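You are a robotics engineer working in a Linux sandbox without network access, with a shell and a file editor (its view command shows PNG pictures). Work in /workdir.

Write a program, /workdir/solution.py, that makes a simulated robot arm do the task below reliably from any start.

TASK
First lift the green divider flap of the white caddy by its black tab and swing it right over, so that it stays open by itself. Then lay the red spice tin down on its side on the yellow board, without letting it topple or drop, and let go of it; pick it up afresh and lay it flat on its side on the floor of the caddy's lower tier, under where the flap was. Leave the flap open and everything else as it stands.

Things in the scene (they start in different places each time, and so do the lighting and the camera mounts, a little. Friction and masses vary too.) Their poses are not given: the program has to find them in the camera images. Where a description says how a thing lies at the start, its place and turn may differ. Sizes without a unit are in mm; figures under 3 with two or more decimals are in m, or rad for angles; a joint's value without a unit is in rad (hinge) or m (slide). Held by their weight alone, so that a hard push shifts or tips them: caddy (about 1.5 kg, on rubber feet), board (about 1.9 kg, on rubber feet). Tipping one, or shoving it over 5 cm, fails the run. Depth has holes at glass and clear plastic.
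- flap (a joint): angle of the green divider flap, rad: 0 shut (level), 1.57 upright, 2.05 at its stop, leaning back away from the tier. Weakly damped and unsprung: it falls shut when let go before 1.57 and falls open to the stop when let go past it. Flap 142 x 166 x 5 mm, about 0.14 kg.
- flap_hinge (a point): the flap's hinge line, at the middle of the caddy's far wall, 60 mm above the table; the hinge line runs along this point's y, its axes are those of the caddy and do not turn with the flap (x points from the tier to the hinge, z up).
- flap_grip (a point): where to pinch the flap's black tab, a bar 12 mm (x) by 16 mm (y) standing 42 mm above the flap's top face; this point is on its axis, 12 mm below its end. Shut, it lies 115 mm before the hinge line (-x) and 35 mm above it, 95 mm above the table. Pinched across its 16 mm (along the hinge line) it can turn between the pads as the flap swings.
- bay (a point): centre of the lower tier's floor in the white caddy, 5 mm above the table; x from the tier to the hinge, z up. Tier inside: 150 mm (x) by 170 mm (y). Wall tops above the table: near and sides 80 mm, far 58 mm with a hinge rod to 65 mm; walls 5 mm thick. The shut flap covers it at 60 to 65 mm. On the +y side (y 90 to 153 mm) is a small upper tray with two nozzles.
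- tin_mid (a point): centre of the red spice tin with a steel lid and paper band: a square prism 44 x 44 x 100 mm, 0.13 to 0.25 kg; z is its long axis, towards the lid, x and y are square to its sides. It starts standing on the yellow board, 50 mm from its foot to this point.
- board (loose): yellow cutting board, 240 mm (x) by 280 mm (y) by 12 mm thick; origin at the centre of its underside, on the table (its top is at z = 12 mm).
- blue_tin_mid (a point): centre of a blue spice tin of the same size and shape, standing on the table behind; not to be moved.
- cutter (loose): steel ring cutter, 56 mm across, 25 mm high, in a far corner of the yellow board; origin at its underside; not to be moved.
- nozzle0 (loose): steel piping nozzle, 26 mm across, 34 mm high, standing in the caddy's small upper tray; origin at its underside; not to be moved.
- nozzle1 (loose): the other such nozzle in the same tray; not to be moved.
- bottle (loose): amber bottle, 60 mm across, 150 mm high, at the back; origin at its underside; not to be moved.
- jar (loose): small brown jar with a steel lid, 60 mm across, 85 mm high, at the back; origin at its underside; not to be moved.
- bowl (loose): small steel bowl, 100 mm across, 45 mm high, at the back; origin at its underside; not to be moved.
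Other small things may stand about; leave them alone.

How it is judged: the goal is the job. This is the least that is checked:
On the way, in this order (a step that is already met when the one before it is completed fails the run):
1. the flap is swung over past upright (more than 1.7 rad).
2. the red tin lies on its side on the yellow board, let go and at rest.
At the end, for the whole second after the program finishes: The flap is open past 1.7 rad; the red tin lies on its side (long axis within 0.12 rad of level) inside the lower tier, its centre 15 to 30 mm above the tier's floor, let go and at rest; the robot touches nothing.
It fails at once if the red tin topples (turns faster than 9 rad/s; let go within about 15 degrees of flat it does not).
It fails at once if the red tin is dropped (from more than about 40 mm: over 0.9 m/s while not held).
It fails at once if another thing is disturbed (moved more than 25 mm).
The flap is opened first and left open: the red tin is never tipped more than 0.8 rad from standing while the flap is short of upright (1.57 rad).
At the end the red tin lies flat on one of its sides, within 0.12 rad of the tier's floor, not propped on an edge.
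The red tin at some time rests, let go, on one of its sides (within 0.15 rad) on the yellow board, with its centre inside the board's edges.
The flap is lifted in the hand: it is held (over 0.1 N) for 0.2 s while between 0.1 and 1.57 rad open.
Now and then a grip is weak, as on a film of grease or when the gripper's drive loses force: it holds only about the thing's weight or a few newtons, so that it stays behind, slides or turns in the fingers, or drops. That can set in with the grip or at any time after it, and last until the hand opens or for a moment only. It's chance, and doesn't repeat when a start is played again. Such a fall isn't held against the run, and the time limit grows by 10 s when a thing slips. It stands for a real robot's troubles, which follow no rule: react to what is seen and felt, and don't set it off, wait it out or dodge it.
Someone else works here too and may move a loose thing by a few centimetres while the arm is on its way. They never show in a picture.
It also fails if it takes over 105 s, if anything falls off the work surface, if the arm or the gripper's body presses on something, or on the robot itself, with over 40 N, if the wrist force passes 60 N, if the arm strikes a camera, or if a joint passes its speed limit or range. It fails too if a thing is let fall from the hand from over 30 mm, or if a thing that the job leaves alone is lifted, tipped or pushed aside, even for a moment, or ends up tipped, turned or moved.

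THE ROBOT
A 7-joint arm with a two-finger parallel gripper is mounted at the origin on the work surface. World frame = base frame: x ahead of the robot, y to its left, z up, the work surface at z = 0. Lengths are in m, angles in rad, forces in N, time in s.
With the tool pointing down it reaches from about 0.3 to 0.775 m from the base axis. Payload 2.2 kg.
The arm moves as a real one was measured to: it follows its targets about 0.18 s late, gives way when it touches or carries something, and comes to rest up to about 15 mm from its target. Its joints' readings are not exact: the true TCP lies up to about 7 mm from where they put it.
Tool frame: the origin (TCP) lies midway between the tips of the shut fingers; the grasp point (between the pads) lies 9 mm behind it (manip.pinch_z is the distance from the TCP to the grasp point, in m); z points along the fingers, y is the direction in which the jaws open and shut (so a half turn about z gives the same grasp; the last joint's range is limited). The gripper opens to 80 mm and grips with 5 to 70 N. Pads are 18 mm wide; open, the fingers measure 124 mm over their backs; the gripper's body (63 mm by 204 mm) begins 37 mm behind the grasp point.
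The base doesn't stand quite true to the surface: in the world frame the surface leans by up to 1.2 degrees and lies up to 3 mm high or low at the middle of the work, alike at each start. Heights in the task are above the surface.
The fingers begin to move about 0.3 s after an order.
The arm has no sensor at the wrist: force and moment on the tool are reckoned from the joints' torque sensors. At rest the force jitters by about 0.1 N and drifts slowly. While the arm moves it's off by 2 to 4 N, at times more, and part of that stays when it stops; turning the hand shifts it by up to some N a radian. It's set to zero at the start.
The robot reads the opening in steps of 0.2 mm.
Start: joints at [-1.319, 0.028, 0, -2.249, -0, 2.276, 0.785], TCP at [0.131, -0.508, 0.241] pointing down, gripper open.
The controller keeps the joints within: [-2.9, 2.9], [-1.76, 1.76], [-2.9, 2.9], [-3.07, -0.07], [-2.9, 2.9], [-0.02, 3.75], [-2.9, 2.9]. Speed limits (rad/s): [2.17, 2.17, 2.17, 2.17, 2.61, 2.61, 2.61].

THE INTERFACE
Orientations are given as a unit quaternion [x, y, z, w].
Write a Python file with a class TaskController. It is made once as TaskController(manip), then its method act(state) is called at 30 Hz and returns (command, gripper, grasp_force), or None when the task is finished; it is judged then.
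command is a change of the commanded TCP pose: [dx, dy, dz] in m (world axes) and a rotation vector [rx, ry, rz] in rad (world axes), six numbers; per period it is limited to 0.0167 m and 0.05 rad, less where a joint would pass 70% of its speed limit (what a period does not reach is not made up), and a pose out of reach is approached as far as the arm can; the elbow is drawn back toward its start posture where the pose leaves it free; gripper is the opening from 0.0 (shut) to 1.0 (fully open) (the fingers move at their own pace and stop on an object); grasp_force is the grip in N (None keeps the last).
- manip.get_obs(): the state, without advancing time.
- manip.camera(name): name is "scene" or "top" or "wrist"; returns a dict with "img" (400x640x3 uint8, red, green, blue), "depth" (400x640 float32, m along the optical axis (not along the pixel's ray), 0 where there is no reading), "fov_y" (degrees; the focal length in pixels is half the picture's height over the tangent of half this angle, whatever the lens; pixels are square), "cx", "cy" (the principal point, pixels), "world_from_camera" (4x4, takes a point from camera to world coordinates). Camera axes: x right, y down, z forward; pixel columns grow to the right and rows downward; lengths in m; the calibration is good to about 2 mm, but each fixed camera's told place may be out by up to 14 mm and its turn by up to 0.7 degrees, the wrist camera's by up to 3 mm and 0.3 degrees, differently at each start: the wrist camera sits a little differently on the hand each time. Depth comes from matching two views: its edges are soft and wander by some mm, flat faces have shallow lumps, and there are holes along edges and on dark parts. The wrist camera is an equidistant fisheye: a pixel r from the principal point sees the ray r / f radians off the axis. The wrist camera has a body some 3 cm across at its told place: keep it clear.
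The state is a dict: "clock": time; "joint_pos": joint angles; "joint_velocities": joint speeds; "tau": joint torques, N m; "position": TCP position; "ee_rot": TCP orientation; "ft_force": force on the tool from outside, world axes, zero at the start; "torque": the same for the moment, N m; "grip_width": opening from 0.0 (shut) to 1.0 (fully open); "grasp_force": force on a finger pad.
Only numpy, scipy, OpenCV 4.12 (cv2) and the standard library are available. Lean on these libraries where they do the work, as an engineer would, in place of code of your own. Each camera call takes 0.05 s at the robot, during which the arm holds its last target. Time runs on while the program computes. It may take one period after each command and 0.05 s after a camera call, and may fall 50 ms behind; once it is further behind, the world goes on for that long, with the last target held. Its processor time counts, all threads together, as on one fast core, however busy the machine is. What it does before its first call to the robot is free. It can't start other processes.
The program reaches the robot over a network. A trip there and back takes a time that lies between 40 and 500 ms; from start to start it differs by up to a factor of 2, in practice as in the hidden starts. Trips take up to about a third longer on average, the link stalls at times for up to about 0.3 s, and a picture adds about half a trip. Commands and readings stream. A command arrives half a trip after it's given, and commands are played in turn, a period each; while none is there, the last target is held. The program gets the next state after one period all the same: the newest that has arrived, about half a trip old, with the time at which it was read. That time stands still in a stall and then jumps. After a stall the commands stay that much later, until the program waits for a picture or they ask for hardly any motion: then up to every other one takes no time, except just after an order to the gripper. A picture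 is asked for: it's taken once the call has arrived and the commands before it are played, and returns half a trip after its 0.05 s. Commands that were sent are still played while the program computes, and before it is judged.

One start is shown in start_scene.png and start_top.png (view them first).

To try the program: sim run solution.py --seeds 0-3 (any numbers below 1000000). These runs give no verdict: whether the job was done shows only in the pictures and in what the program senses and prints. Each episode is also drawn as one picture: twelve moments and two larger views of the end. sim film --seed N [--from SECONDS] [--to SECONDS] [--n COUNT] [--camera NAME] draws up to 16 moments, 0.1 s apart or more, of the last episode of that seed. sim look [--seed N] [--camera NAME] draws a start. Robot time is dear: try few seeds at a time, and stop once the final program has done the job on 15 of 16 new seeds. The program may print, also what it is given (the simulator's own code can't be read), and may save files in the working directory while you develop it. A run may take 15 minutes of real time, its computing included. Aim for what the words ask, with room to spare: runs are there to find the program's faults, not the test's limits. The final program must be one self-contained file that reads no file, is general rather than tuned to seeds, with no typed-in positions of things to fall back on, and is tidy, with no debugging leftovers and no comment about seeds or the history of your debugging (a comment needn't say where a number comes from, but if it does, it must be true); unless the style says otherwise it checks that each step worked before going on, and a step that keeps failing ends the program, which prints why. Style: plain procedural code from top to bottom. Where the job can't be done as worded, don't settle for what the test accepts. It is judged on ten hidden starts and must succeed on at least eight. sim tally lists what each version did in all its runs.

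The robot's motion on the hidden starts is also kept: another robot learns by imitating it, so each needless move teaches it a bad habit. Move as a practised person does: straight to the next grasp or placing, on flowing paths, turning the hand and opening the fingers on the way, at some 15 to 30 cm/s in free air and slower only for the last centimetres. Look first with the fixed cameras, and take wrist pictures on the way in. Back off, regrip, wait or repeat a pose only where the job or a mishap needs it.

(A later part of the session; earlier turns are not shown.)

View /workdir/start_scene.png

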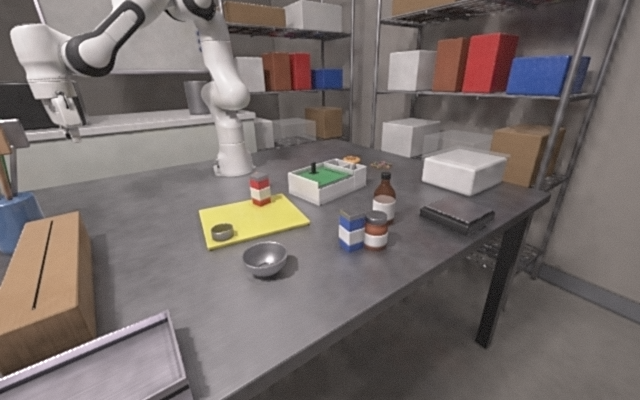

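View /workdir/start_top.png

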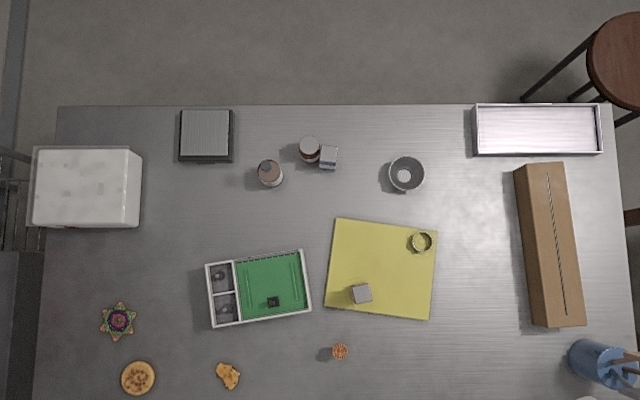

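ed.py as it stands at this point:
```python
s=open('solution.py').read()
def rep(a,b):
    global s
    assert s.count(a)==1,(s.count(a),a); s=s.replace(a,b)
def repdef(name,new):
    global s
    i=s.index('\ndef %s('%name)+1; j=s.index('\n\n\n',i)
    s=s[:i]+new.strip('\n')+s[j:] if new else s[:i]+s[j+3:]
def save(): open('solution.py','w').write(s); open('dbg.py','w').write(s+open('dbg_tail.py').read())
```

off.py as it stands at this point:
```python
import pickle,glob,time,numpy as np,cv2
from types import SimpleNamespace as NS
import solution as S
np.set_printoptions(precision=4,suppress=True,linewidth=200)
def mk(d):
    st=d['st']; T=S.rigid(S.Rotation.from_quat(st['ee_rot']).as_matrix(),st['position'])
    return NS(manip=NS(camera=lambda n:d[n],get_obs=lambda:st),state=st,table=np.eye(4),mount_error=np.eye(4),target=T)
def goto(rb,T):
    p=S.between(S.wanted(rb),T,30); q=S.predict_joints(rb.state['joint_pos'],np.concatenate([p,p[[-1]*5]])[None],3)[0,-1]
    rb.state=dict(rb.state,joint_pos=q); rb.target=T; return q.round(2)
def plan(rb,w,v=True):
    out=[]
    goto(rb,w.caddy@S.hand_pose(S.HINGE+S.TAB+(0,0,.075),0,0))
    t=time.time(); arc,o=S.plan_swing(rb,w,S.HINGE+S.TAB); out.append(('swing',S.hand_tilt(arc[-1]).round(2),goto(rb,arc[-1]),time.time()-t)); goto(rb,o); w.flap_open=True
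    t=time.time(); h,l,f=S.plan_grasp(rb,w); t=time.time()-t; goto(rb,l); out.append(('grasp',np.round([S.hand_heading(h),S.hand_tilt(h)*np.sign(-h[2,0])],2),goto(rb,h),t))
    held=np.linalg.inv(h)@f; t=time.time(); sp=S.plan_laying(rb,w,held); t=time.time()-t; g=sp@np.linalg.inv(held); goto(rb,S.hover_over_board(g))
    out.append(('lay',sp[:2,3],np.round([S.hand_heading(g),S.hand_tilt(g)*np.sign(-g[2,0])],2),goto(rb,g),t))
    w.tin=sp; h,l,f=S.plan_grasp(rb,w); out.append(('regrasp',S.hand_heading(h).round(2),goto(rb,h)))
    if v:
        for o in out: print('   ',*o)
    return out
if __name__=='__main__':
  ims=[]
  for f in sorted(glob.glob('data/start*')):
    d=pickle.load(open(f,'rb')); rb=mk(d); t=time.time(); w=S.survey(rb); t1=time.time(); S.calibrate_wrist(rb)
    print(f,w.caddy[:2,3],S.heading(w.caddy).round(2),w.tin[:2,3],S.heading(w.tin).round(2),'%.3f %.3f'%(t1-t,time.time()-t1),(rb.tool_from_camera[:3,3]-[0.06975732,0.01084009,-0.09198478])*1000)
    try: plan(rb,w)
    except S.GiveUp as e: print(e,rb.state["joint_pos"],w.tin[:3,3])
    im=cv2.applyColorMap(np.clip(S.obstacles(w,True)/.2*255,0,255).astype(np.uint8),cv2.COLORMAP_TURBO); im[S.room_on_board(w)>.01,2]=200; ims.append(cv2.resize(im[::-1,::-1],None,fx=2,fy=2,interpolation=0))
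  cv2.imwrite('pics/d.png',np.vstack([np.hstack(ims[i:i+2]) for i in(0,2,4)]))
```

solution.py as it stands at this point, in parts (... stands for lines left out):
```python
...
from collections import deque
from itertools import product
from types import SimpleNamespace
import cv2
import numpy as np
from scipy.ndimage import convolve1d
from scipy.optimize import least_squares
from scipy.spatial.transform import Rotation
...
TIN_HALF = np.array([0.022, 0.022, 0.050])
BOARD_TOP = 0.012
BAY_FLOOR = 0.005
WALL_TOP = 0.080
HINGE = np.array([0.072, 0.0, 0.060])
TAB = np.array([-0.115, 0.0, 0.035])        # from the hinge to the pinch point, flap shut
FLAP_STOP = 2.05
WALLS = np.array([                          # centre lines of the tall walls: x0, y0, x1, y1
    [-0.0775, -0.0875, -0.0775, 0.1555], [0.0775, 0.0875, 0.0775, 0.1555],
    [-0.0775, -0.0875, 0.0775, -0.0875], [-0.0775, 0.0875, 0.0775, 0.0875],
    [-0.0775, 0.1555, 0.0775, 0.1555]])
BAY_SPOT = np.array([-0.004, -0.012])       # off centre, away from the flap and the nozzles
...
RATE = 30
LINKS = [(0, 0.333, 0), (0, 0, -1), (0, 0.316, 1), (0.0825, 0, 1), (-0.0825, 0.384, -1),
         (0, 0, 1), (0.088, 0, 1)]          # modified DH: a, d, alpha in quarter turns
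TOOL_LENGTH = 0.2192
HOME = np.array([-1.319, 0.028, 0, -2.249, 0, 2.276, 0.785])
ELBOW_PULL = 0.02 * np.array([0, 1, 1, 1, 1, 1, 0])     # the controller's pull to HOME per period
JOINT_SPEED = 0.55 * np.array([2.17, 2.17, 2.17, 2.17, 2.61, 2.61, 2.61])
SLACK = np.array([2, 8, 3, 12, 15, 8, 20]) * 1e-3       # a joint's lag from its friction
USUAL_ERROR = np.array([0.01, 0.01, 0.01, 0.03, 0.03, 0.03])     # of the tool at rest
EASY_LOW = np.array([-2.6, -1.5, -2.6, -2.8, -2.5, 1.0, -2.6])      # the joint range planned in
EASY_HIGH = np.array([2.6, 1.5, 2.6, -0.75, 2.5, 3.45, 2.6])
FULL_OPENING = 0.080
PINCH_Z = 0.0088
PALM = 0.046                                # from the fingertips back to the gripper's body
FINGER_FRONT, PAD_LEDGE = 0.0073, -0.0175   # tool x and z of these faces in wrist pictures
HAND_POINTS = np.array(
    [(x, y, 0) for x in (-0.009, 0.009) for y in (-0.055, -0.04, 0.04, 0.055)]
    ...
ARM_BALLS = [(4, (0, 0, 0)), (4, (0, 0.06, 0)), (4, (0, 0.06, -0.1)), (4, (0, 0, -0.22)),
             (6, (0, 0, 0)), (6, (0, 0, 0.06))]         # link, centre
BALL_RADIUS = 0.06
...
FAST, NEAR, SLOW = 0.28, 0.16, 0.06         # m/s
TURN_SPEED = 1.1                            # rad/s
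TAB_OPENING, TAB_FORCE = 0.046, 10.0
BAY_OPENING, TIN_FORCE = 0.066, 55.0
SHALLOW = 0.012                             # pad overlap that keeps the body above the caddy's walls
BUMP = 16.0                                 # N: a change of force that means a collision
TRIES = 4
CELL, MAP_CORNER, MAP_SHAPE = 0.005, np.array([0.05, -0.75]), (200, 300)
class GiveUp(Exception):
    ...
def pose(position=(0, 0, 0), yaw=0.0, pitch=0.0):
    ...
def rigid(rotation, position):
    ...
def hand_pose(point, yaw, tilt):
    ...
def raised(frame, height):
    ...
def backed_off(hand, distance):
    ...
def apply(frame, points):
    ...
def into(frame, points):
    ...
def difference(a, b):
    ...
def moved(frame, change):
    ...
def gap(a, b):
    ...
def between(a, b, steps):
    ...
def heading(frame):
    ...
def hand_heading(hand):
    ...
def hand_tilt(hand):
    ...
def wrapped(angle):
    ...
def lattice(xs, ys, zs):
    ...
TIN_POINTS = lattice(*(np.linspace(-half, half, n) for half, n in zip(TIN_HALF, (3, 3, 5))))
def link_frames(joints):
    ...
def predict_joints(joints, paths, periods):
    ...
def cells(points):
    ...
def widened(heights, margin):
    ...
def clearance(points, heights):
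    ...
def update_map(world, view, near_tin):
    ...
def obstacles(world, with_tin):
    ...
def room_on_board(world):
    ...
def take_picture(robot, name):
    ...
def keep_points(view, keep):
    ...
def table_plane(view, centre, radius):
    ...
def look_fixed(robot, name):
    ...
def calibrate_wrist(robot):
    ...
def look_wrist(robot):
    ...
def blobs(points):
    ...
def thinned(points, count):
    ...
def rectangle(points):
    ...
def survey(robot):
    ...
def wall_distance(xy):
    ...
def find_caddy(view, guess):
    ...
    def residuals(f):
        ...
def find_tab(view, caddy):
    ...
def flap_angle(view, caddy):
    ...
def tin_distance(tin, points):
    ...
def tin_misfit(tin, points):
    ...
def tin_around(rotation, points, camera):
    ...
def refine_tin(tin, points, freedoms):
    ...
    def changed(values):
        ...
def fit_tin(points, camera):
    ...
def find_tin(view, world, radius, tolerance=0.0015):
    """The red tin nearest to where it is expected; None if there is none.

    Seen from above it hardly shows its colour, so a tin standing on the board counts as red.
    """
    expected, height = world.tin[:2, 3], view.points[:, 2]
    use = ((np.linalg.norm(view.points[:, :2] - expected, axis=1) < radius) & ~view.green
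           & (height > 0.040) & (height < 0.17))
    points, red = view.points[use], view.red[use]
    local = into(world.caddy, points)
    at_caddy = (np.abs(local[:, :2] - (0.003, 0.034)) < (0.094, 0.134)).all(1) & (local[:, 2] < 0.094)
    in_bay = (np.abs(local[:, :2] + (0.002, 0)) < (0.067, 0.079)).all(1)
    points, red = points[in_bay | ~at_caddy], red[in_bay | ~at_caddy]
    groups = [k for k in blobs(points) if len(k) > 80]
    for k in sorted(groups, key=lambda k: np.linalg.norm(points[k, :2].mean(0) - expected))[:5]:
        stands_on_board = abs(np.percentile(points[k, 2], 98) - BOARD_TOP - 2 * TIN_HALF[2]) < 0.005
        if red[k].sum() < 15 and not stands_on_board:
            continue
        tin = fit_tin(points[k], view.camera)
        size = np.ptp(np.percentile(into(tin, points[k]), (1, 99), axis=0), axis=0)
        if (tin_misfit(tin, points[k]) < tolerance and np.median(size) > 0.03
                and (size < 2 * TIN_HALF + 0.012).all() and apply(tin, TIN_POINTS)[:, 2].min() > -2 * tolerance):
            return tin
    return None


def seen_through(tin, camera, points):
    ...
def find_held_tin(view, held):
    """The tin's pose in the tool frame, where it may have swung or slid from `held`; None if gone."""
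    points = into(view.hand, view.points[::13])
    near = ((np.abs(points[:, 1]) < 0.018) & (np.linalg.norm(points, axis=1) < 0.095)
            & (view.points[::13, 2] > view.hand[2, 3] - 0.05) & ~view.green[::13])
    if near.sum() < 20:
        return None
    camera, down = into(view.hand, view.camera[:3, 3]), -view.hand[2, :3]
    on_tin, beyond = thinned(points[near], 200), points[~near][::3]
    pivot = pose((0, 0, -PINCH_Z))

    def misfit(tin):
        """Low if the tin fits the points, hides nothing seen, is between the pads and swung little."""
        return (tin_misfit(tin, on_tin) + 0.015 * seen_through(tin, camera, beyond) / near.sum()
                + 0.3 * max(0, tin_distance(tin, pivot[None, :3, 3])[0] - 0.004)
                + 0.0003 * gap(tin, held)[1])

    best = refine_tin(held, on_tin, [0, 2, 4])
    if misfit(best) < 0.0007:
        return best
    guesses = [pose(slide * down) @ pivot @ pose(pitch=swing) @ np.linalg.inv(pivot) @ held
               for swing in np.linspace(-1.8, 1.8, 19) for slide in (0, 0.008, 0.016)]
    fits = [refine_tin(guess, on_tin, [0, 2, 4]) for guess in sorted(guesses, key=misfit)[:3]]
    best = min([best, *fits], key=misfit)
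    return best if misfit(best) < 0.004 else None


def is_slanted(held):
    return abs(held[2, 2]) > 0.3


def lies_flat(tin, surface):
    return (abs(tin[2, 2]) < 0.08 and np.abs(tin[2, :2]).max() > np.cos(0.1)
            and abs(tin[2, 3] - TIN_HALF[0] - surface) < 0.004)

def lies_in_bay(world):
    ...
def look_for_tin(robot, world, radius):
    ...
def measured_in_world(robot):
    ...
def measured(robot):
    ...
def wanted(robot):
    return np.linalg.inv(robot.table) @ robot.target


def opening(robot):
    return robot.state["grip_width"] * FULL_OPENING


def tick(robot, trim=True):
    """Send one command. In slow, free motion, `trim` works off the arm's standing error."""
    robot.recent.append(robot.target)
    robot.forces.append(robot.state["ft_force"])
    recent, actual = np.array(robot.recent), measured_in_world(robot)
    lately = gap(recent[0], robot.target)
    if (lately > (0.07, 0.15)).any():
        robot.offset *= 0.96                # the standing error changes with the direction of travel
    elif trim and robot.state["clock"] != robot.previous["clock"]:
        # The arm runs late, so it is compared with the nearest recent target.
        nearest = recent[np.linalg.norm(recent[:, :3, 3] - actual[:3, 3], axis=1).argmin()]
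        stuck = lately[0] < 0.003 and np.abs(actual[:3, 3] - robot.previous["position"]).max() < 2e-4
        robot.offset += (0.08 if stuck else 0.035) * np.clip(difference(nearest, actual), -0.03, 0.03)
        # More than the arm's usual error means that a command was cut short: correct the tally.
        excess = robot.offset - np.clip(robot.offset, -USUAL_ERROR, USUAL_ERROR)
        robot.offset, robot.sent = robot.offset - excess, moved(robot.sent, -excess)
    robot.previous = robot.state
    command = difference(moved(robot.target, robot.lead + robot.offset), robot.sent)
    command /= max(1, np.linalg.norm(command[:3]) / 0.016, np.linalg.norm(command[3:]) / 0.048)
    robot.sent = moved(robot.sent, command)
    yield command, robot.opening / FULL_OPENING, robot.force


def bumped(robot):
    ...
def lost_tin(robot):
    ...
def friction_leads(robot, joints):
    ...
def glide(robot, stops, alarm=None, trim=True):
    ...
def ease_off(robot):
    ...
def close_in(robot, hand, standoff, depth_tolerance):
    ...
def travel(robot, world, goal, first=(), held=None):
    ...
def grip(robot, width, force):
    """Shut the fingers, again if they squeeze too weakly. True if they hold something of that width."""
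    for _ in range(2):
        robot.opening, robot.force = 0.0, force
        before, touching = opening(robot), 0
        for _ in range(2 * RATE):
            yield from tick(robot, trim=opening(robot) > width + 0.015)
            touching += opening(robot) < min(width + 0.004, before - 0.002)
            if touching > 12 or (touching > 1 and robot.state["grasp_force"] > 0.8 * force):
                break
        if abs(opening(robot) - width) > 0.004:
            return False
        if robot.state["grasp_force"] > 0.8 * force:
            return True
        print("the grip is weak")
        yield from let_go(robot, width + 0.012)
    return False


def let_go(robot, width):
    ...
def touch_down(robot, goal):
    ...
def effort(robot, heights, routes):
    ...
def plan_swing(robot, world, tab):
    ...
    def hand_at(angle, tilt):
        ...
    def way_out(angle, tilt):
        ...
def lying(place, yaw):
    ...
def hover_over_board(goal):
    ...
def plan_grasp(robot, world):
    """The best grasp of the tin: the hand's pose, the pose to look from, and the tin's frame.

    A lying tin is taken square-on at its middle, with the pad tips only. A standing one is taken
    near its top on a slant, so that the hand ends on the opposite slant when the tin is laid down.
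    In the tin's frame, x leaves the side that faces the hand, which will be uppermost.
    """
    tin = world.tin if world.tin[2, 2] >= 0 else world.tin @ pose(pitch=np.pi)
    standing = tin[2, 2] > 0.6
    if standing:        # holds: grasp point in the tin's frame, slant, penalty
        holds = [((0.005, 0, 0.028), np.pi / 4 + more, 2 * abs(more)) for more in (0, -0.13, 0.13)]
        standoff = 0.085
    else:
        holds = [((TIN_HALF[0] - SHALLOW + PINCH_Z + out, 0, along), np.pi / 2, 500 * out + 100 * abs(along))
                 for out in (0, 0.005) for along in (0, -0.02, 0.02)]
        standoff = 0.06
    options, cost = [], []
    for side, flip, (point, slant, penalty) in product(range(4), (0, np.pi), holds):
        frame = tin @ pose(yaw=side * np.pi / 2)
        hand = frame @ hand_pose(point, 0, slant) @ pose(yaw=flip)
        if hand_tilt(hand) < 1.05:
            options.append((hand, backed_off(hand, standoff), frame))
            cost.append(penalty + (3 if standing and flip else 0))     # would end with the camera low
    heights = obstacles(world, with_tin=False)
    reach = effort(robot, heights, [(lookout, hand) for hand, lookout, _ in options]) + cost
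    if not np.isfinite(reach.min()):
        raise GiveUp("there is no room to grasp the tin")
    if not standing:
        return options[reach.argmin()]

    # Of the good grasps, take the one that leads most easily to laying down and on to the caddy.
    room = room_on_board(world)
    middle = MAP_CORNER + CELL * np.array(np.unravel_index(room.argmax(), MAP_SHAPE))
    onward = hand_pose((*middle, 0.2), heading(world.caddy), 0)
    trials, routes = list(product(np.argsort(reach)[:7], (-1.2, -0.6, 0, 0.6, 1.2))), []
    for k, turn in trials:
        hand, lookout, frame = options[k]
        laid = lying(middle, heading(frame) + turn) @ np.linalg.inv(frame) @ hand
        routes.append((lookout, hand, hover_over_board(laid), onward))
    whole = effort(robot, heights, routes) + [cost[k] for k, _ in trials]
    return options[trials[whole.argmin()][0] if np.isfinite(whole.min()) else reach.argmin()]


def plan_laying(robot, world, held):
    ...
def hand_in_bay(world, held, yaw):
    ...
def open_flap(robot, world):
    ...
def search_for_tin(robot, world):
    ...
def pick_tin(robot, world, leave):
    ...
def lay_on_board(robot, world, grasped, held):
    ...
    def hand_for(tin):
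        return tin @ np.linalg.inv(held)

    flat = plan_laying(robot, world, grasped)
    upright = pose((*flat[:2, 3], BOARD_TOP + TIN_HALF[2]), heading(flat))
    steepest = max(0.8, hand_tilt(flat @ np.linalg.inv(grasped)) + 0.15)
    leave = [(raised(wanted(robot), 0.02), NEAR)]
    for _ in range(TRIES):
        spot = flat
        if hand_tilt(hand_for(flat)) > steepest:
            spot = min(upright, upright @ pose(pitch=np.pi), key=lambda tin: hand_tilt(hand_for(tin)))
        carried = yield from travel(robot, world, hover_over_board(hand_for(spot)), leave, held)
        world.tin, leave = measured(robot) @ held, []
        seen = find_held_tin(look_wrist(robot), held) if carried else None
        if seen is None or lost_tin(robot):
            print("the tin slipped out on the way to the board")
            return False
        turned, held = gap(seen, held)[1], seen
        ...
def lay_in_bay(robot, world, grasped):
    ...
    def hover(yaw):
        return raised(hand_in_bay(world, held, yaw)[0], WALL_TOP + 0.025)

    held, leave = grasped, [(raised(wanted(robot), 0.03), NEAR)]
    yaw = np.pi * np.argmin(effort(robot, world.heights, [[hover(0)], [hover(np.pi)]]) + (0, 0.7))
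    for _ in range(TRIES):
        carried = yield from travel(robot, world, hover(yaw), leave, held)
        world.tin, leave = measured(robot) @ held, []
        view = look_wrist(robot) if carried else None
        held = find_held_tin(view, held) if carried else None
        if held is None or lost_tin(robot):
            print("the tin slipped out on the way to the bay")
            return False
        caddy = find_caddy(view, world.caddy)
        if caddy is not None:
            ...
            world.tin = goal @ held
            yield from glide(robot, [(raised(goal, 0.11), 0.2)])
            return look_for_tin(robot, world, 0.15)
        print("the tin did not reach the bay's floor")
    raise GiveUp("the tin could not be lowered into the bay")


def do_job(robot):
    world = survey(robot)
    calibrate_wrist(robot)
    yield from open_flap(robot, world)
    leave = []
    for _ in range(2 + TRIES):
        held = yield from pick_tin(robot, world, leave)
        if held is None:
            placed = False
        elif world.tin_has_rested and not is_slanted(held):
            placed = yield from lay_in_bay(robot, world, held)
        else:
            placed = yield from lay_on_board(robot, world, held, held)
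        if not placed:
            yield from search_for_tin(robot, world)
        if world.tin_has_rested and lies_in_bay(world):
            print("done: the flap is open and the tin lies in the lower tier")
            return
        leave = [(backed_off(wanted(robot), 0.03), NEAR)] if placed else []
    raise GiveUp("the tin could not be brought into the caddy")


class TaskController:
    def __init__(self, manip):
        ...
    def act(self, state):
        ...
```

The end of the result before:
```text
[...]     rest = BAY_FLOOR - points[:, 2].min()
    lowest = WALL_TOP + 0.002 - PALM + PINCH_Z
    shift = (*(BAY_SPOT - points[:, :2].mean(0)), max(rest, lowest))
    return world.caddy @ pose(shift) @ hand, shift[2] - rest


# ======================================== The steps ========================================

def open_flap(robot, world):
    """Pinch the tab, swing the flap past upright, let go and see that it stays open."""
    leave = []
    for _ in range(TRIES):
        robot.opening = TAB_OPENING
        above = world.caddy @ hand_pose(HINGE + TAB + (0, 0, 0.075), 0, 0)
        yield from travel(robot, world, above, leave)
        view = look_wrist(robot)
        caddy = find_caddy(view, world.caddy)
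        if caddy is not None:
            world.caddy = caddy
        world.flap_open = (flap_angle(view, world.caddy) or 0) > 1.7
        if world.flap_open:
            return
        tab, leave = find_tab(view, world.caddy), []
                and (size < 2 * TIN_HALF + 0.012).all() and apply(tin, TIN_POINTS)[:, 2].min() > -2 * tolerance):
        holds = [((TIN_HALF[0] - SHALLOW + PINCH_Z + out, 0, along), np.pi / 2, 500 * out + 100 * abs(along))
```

```bash
cd /workdir; python3 - <<'E'
from ed import *
rep("where it may have swung or slid from `held`; None if gone.","where it may have swung or slid; `held` if not made out.")
rep("    if near.sum() < 20:\n        return None","    if near.sum() < 20:\n        return held")
rep("0.004 else None","0.004 else held") if False else rep("return best if misfit(best) < 0.004 else None","return best if misfit(best) < 0.004 else held")
rep("""        seen = find_held_tin(look_wrist(robot), held) if carried else None
        if seen is None or lost_tin(robot):
            print("the tin slipped out on the way to the board")
            return False
""","""        if not carried:
            print("the tin slipped out on the way to the board")
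            return False
        seen = find_held_tin(look_wrist(robot), held)
""")
rep("""        view = look_wrist(robot) if carried else None
        held = find_held_tin(view, held) if carried else None
        if held is None or lost_tin(robot):
            print("the tin slipped out on the way to the bay")
            return False
        caddy = find_caddy(view, world.caddy)
""","""        if not carried:
            print("the tin slipped out on the way to the bay")
            return False
        view = look_wrist(robot)
        held, caddy = find_held_tin(view, held), find_caddy(view, world.caddy)
""")
rep("""            touching += opening(robot) < min(width + 0.004, before - 0.002)
""","""            touching += fresh(robot) and opening(robot) < min(width + 0.004, before - 0.002)
""")
rep("""elif trim and robot.state["clock"] != robot.previous["clock"]:""","elif trim and fresh(robot):")
rep("def tick(robot",'''def fresh(robot):
    """False while the link stalls and the state is the same as a period ago."""
    return robot.state["clock"] != robot.previous["clock"]


def tick(robot''')
rep("""        if (tin_misfit(tin, points[k]) < tolerance and np.median(size) > 0.03
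                and (size < 2 * TIN_HALF + 0.012).all() and apply(tin, TIN_POINTS)[:, 2].min() > -2 * tolerance):
""","""        right_size = np.median(size) > 0.03 and (size < 2 * TIN_HALF + 0.012).all()
        above_table = apply(tin, TIN_POINTS)[:, 2].min() > -2 * tolerance
        if right_size and above_table and tin_misfit(tin, points[k]) < tolerance:
""")
rep("""        holds = [((TIN_HALF[0] - SHALLOW + PINCH_Z + out, 0, along), np.pi / 2, 500 * out + 100 * abs(along))
""","""        x = TIN_HALF[0] - SHALLOW + PINCH_Z
        holds = [((x + out, 0, along), np.pi / 2, 500 * out + 100 * abs(along))
""")
rep("def is_slanted(held):\n",'def is_slanted(held):\n    """True if the fingers are not square to the long axis of the tin they hold."""\n')
rep("def do_job(robot):\n",'def do_job(robot):\n    """Open the flap, then pick and place the tin until it has rested on the board and is in the bay."""\n')
save()
E
python3 -c "import solution"; sim run solution.py --seeds 100-107
```

```text
seed 100: ran (30.02 s, 0.05 s of it while the program computed)
  peaks (forces smoothed over 0.04 s; joint_speed as a share of its limit): {'wrist_N': 6.65, 'joint_speed': 0.54}
  printed:
    done: the flap is open and the tin lies in the lower tier
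seed 101: ran (27.26 s, 0.09 s of it while the program computed)
  peaks (forces smoothed over 0.04 s; joint_speed as a share of its limit): {'wrist_N': 7.48, 'joint_speed': 0.56}
  printed:
    done: the flap is open and the tin lies in the lower tier
seed 102: ran (31.55 s, 0.24 s of it while the program computed)
  peaks (forces smoothed over 0.04 s; joint_speed as a share of its limit): {'wrist_N': 6.58, 'joint_speed': 0.56}
  printed:
    done: the flap is open and the tin lies in the lower tier
seed 103: ran (28.49 s, 0.12 s of it while the program computed)
  peaks (forces smoothed over 0.04 s; joint_speed as a share of its limit): {'wrist_N': 6.14, 'joint_speed': 0.57}
  printed:
    done: the flap is open and the tin lies in the lower tier
seed 104: ran (28.0 s, 0.05 s of it while the program computed)
  peaks (forces smoothed over 0.04 s; joint_speed as a share of its limit): {'wrist_N': 6.25, 'joint_speed': 0.53}
  printed:
    done: the flap is open and the tin lies in the lower tier
seed 105: ran (28.24 s, 0.06 s of it while the program computed)
  peaks (forces smoothed over 0.04 s; joint_speed as a share of its limit): {'wrist_N': 6.1, 'joint_speed': 0.54}
  printed:
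    done: the flap is open and the tin lies in the lower tier
seed 106: ran (29.59 s, 0.13 s of it while the program computed)
  peaks (forces smoothed over 0.04 s; joint_speed as a share of its limit): {'wrist_N': 9.08, 'joint_speed': 0.53}
  printed:
    done: the flap is open and the tin lies in the lower tier
seed 107: ran (28.85 s, 0.26 s of it while the program computed)
  peaks (forces smoothed over 0.04 s; joint_speed as a share of its limit): {'wrist_N': 6.85, 'joint_speed': 0.52}
  printed:
    done: the flap is open and the tin lies in the lower tier
seed 100 drawn, picture: /workdir/pics/film_40_100.png
seed 101 drawn, picture: /workdir/pics/film_40_101.png
seed 102 drawn, picture: /workdir/pics/film_40_102.png
seed 103 drawn, picture: /workdir/pics/film_40_103.png
seed 104 drawn, picture: /workdir/pics/film_40_104.png
seed 105 drawn, picture: /workdir/pics/film_40_105.png
seed 106 drawn, picture: /workdir/pics/film_40_106.png
seed 107 drawn, picture: /workdir/pics/film_40_107.png
8 run
```

```bash
cd /workdir; cat > ends.py <<'E'
import sys,cv2,numpy as np
ims=[cv2.resize(cv2.imread(f)[675:],None,fx=.75,fy=.75,interpolation=cv2.INTER_AREA) for f in sys.argv[1:]]
cv2.imwrite('pics/ends.png',np.vstack([np.hstack(ims[i:i+2]) for i in range(0,len(ims),2)]))
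E
python3 ends.py pics/film_40_10[0-7].png; sim film --seed 106 --from 4 --to 28 --n 16 --camera wrist; sim film --seed 102 --from 7 --to 11 --n 16 --camera wrist
```

View /workdir/pics/ends.png

```text
picture: /workdir/pics/part_2_106.png
picture: /workdir/pics/part_3_102.png
```

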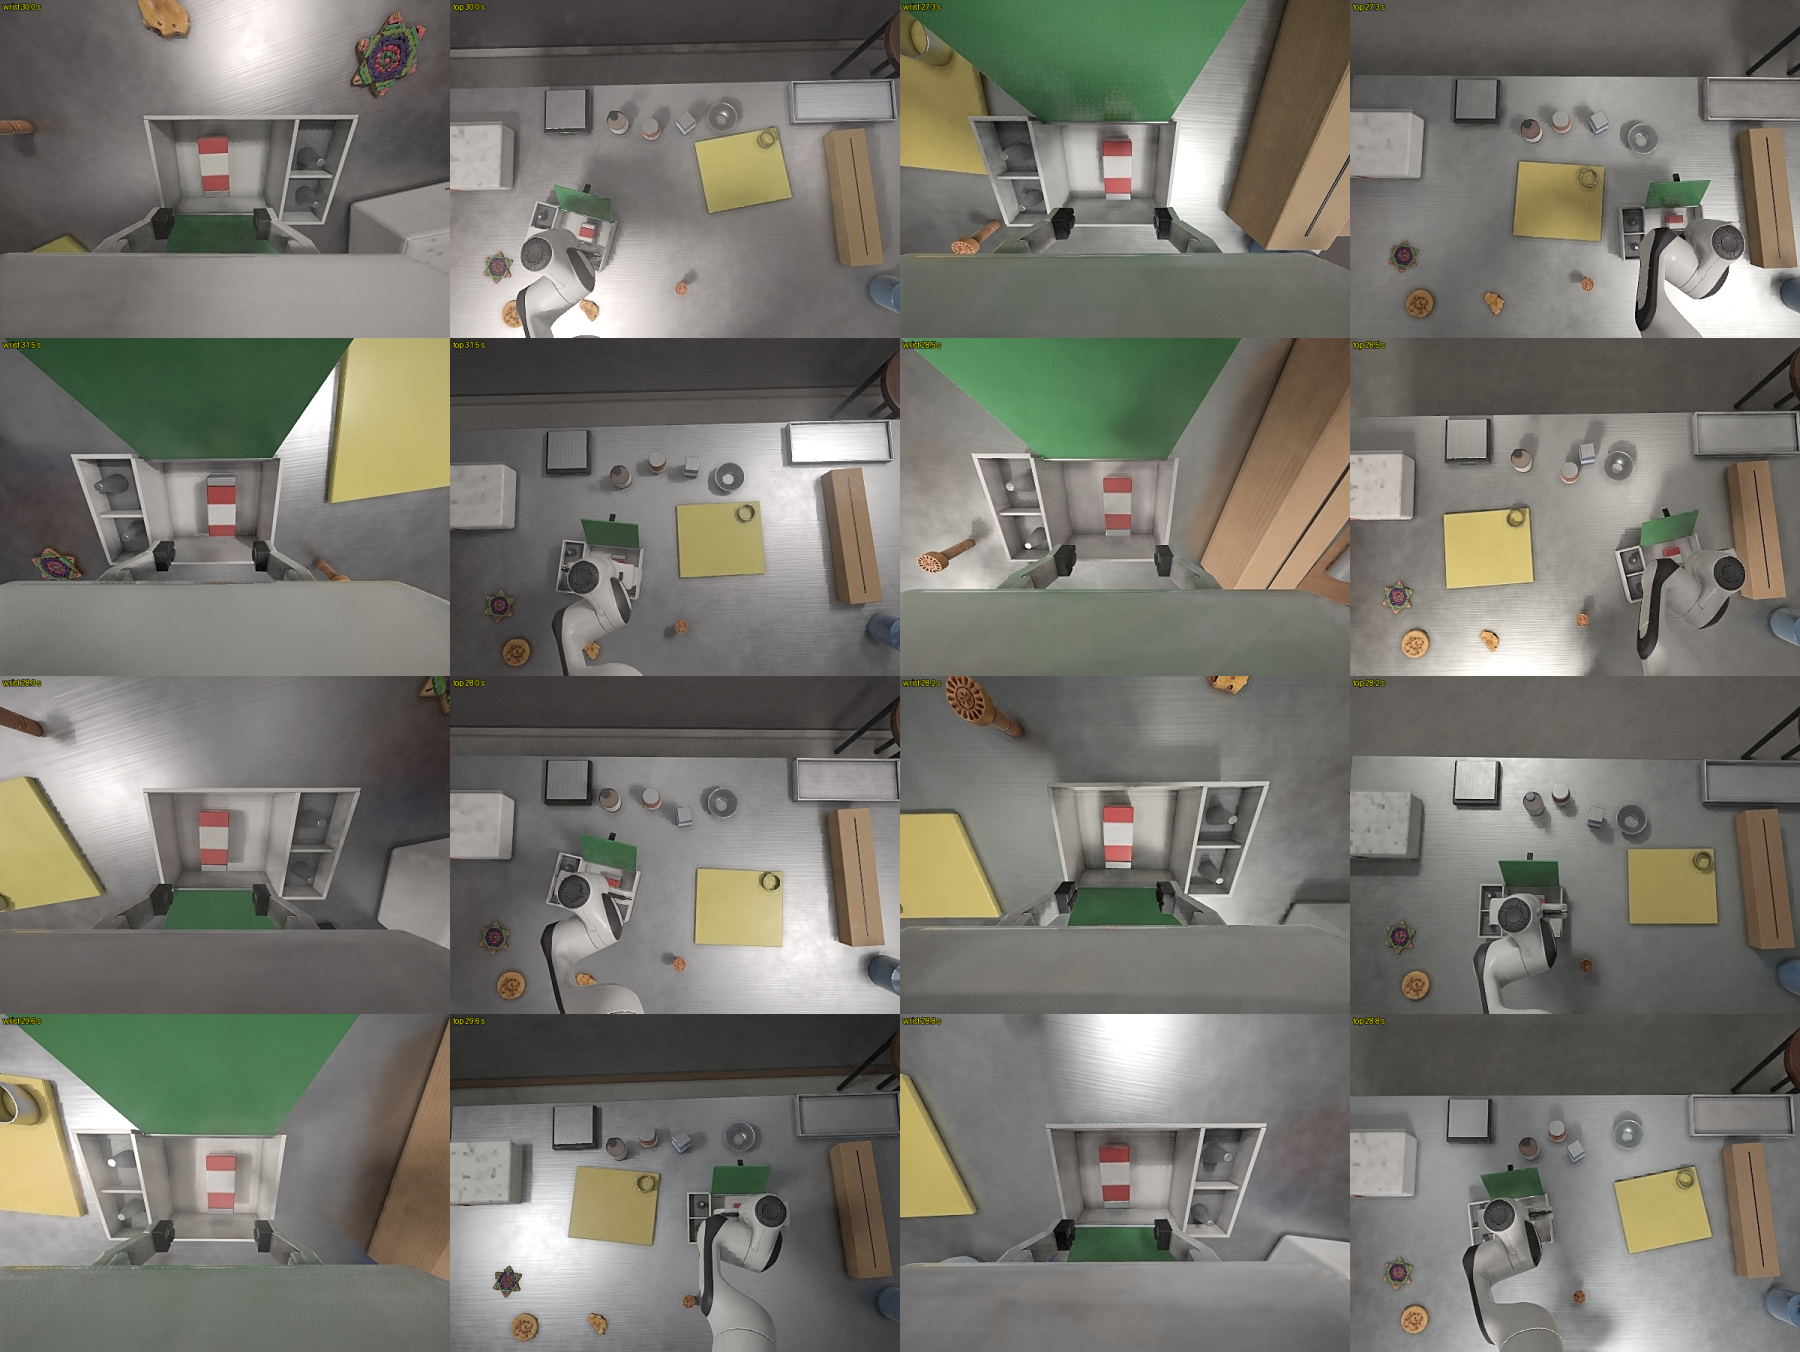

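View /workdir/pics/part_2_106.png

View /workdir/pics/film_40_102.png

```bash
cd /workdir; sim run solution.py --seeds 108-115
```

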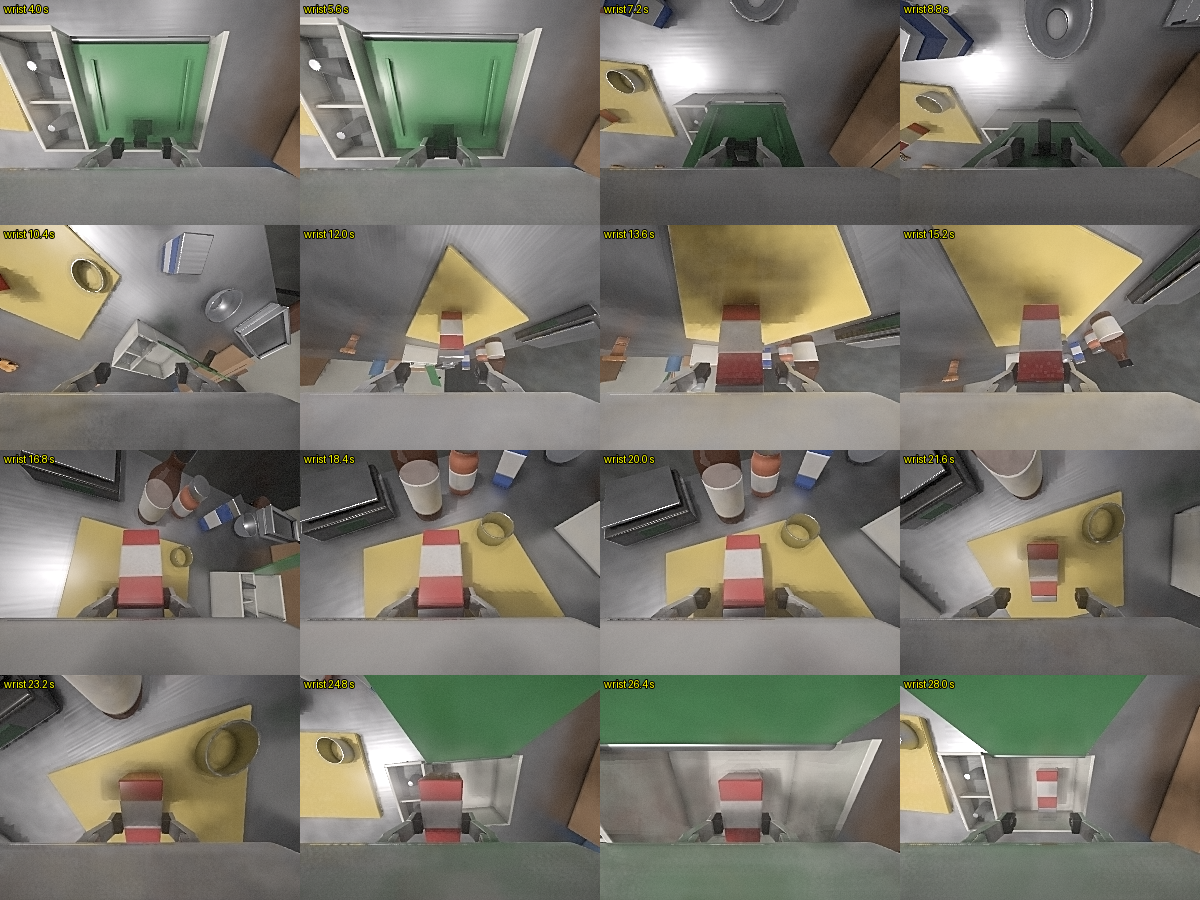

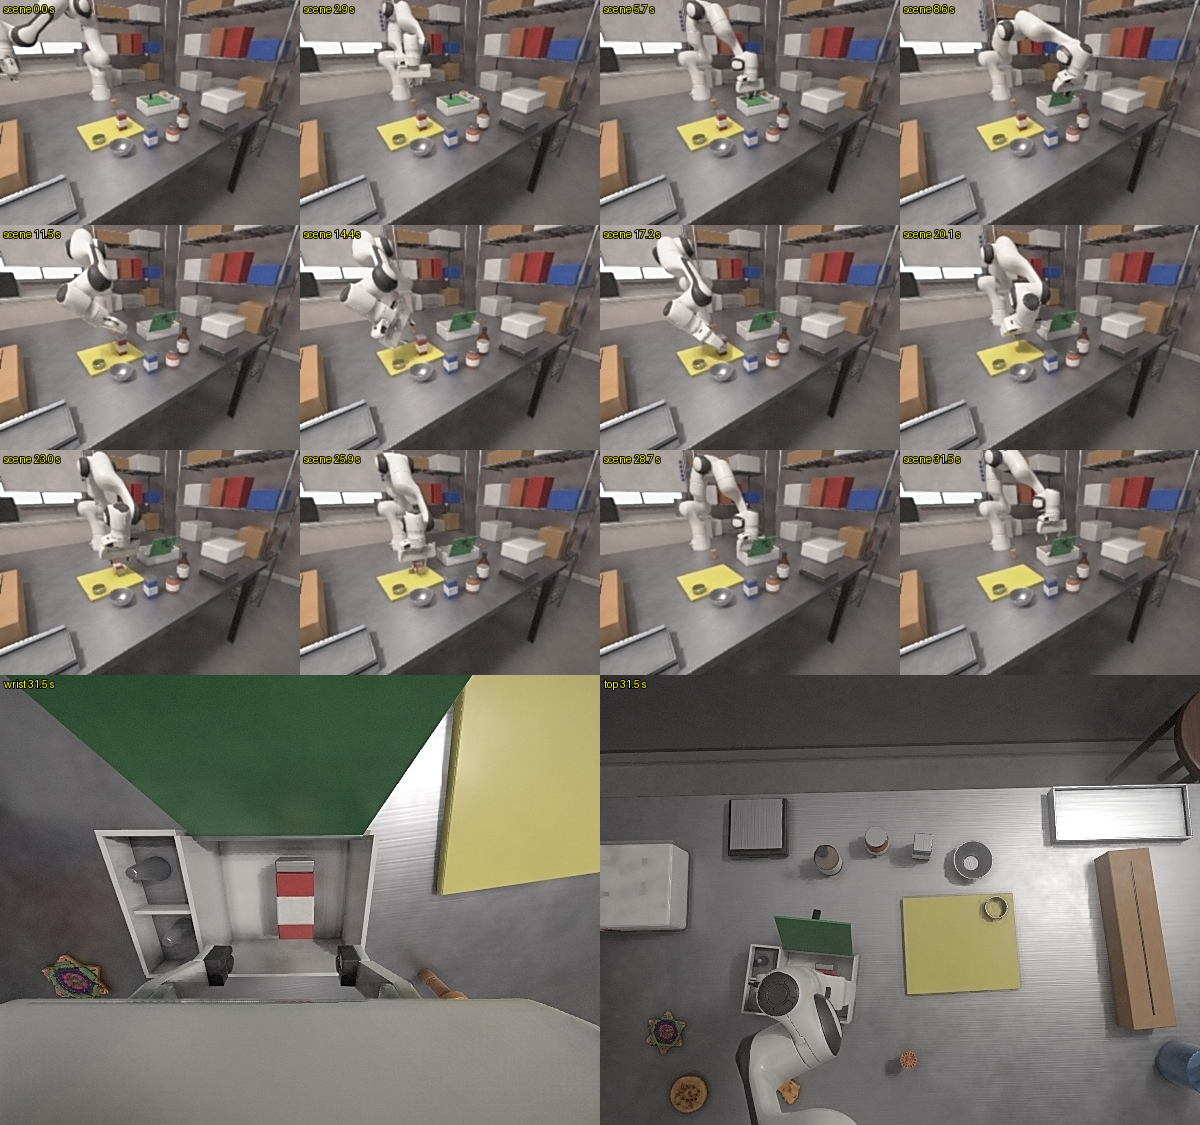

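```text
seed 108: ran (29.42 s, 0.06 s of it while the program computed)
  peaks (forces smoothed over 0.04 s; joint_speed as a share of its limit): {'wrist_N': 7.14, 'joint_speed': 0.55}
  printed:
    done: the flap is open and the tin lies in the lower tier
seed 109: ran (29.24 s, 0.27 s of it while the program computed)
  peaks (forces smoothed over 0.04 s; joint_speed as a share of its limit): {'wrist_N': 5.79, 'joint_speed': 0.55}
  printed:
    done: the flap is open and the tin lies in the lower tier
seed 110: ran (28.53 s, 0.13 s of it while the program computed)
  peaks (forces smoothed over 0.04 s; joint_speed as a share of its limit): {'wrist_N': 5.52, 'joint_speed': 0.54}
  printed:
    done: the flap is open and the tin lies in the lower tier
seed 111: ran (27.71 s, 0.07 s of it while the program computed)
  peaks (forces smoothed over 0.04 s; joint_speed as a share of its limit): {'wrist_N': 5.59, 'joint_speed': 0.55}
  printed:
    done: the flap is open and the tin lies in the lower tier
seed 112: ran (29.98 s, 0.12 s of it while the program computed)
  peaks (forces smoothed over 0.04 s; joint_speed as a share of its limit): {'wrist_N': 5.9, 'joint_speed': 0.57}
  printed:
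    done: the flap is open and the tin lies in the lower tier
seed 113: ran (29.16 s, 0.26 s of it while the program computed)
  peaks (forces smoothed over 0.04 s; joint_speed as a share of its limit): {'wrist_N': 7.39, 'joint_speed': 0.55}
  printed:
    the tin has shifted in the fingers
    done: the flap is open and the tin lies in the lower tier
seed 114: ran (26.87 s, 0.17 s of it while the program computed)
  peaks (forces smoothed over 0.04 s; joint_speed as a share of its limit): {'wrist_N': 6.26, 'joint_speed': 0.54}
  printed:
    done: the flap is open and the tin lies in the lower tier
seed 115: ran (27.93 s, 0.05 s of it while the program computed)
  peaks (forces smoothed over 0.04 s; joint_speed as a share of its limit): {'wrist_N': 8.24, 'joint_speed': 0.54}
  printed:
    done: the flap is open and the tin lies in the lower tier
seed 108 drawn, picture: /workdir/pics/film_48_108.png
seed 109 drawn, picture: /workdir/pics/film_48_109.png
seed 110 drawn, picture: /workdir/pics/film_48_110.png
seed 111 drawn, picture: /workdir/pics/film_48_111.png
seed 112 drawn, picture: /workdir/pics/film_48_112.png
seed 113 drawn, picture: /workdir/pics/film_48_113.png
seed 114 drawn, picture: /workdir/pics/film_48_114.png
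seed 115 drawn, picture: /workdir/pics/film_48_115.png
8 run
```

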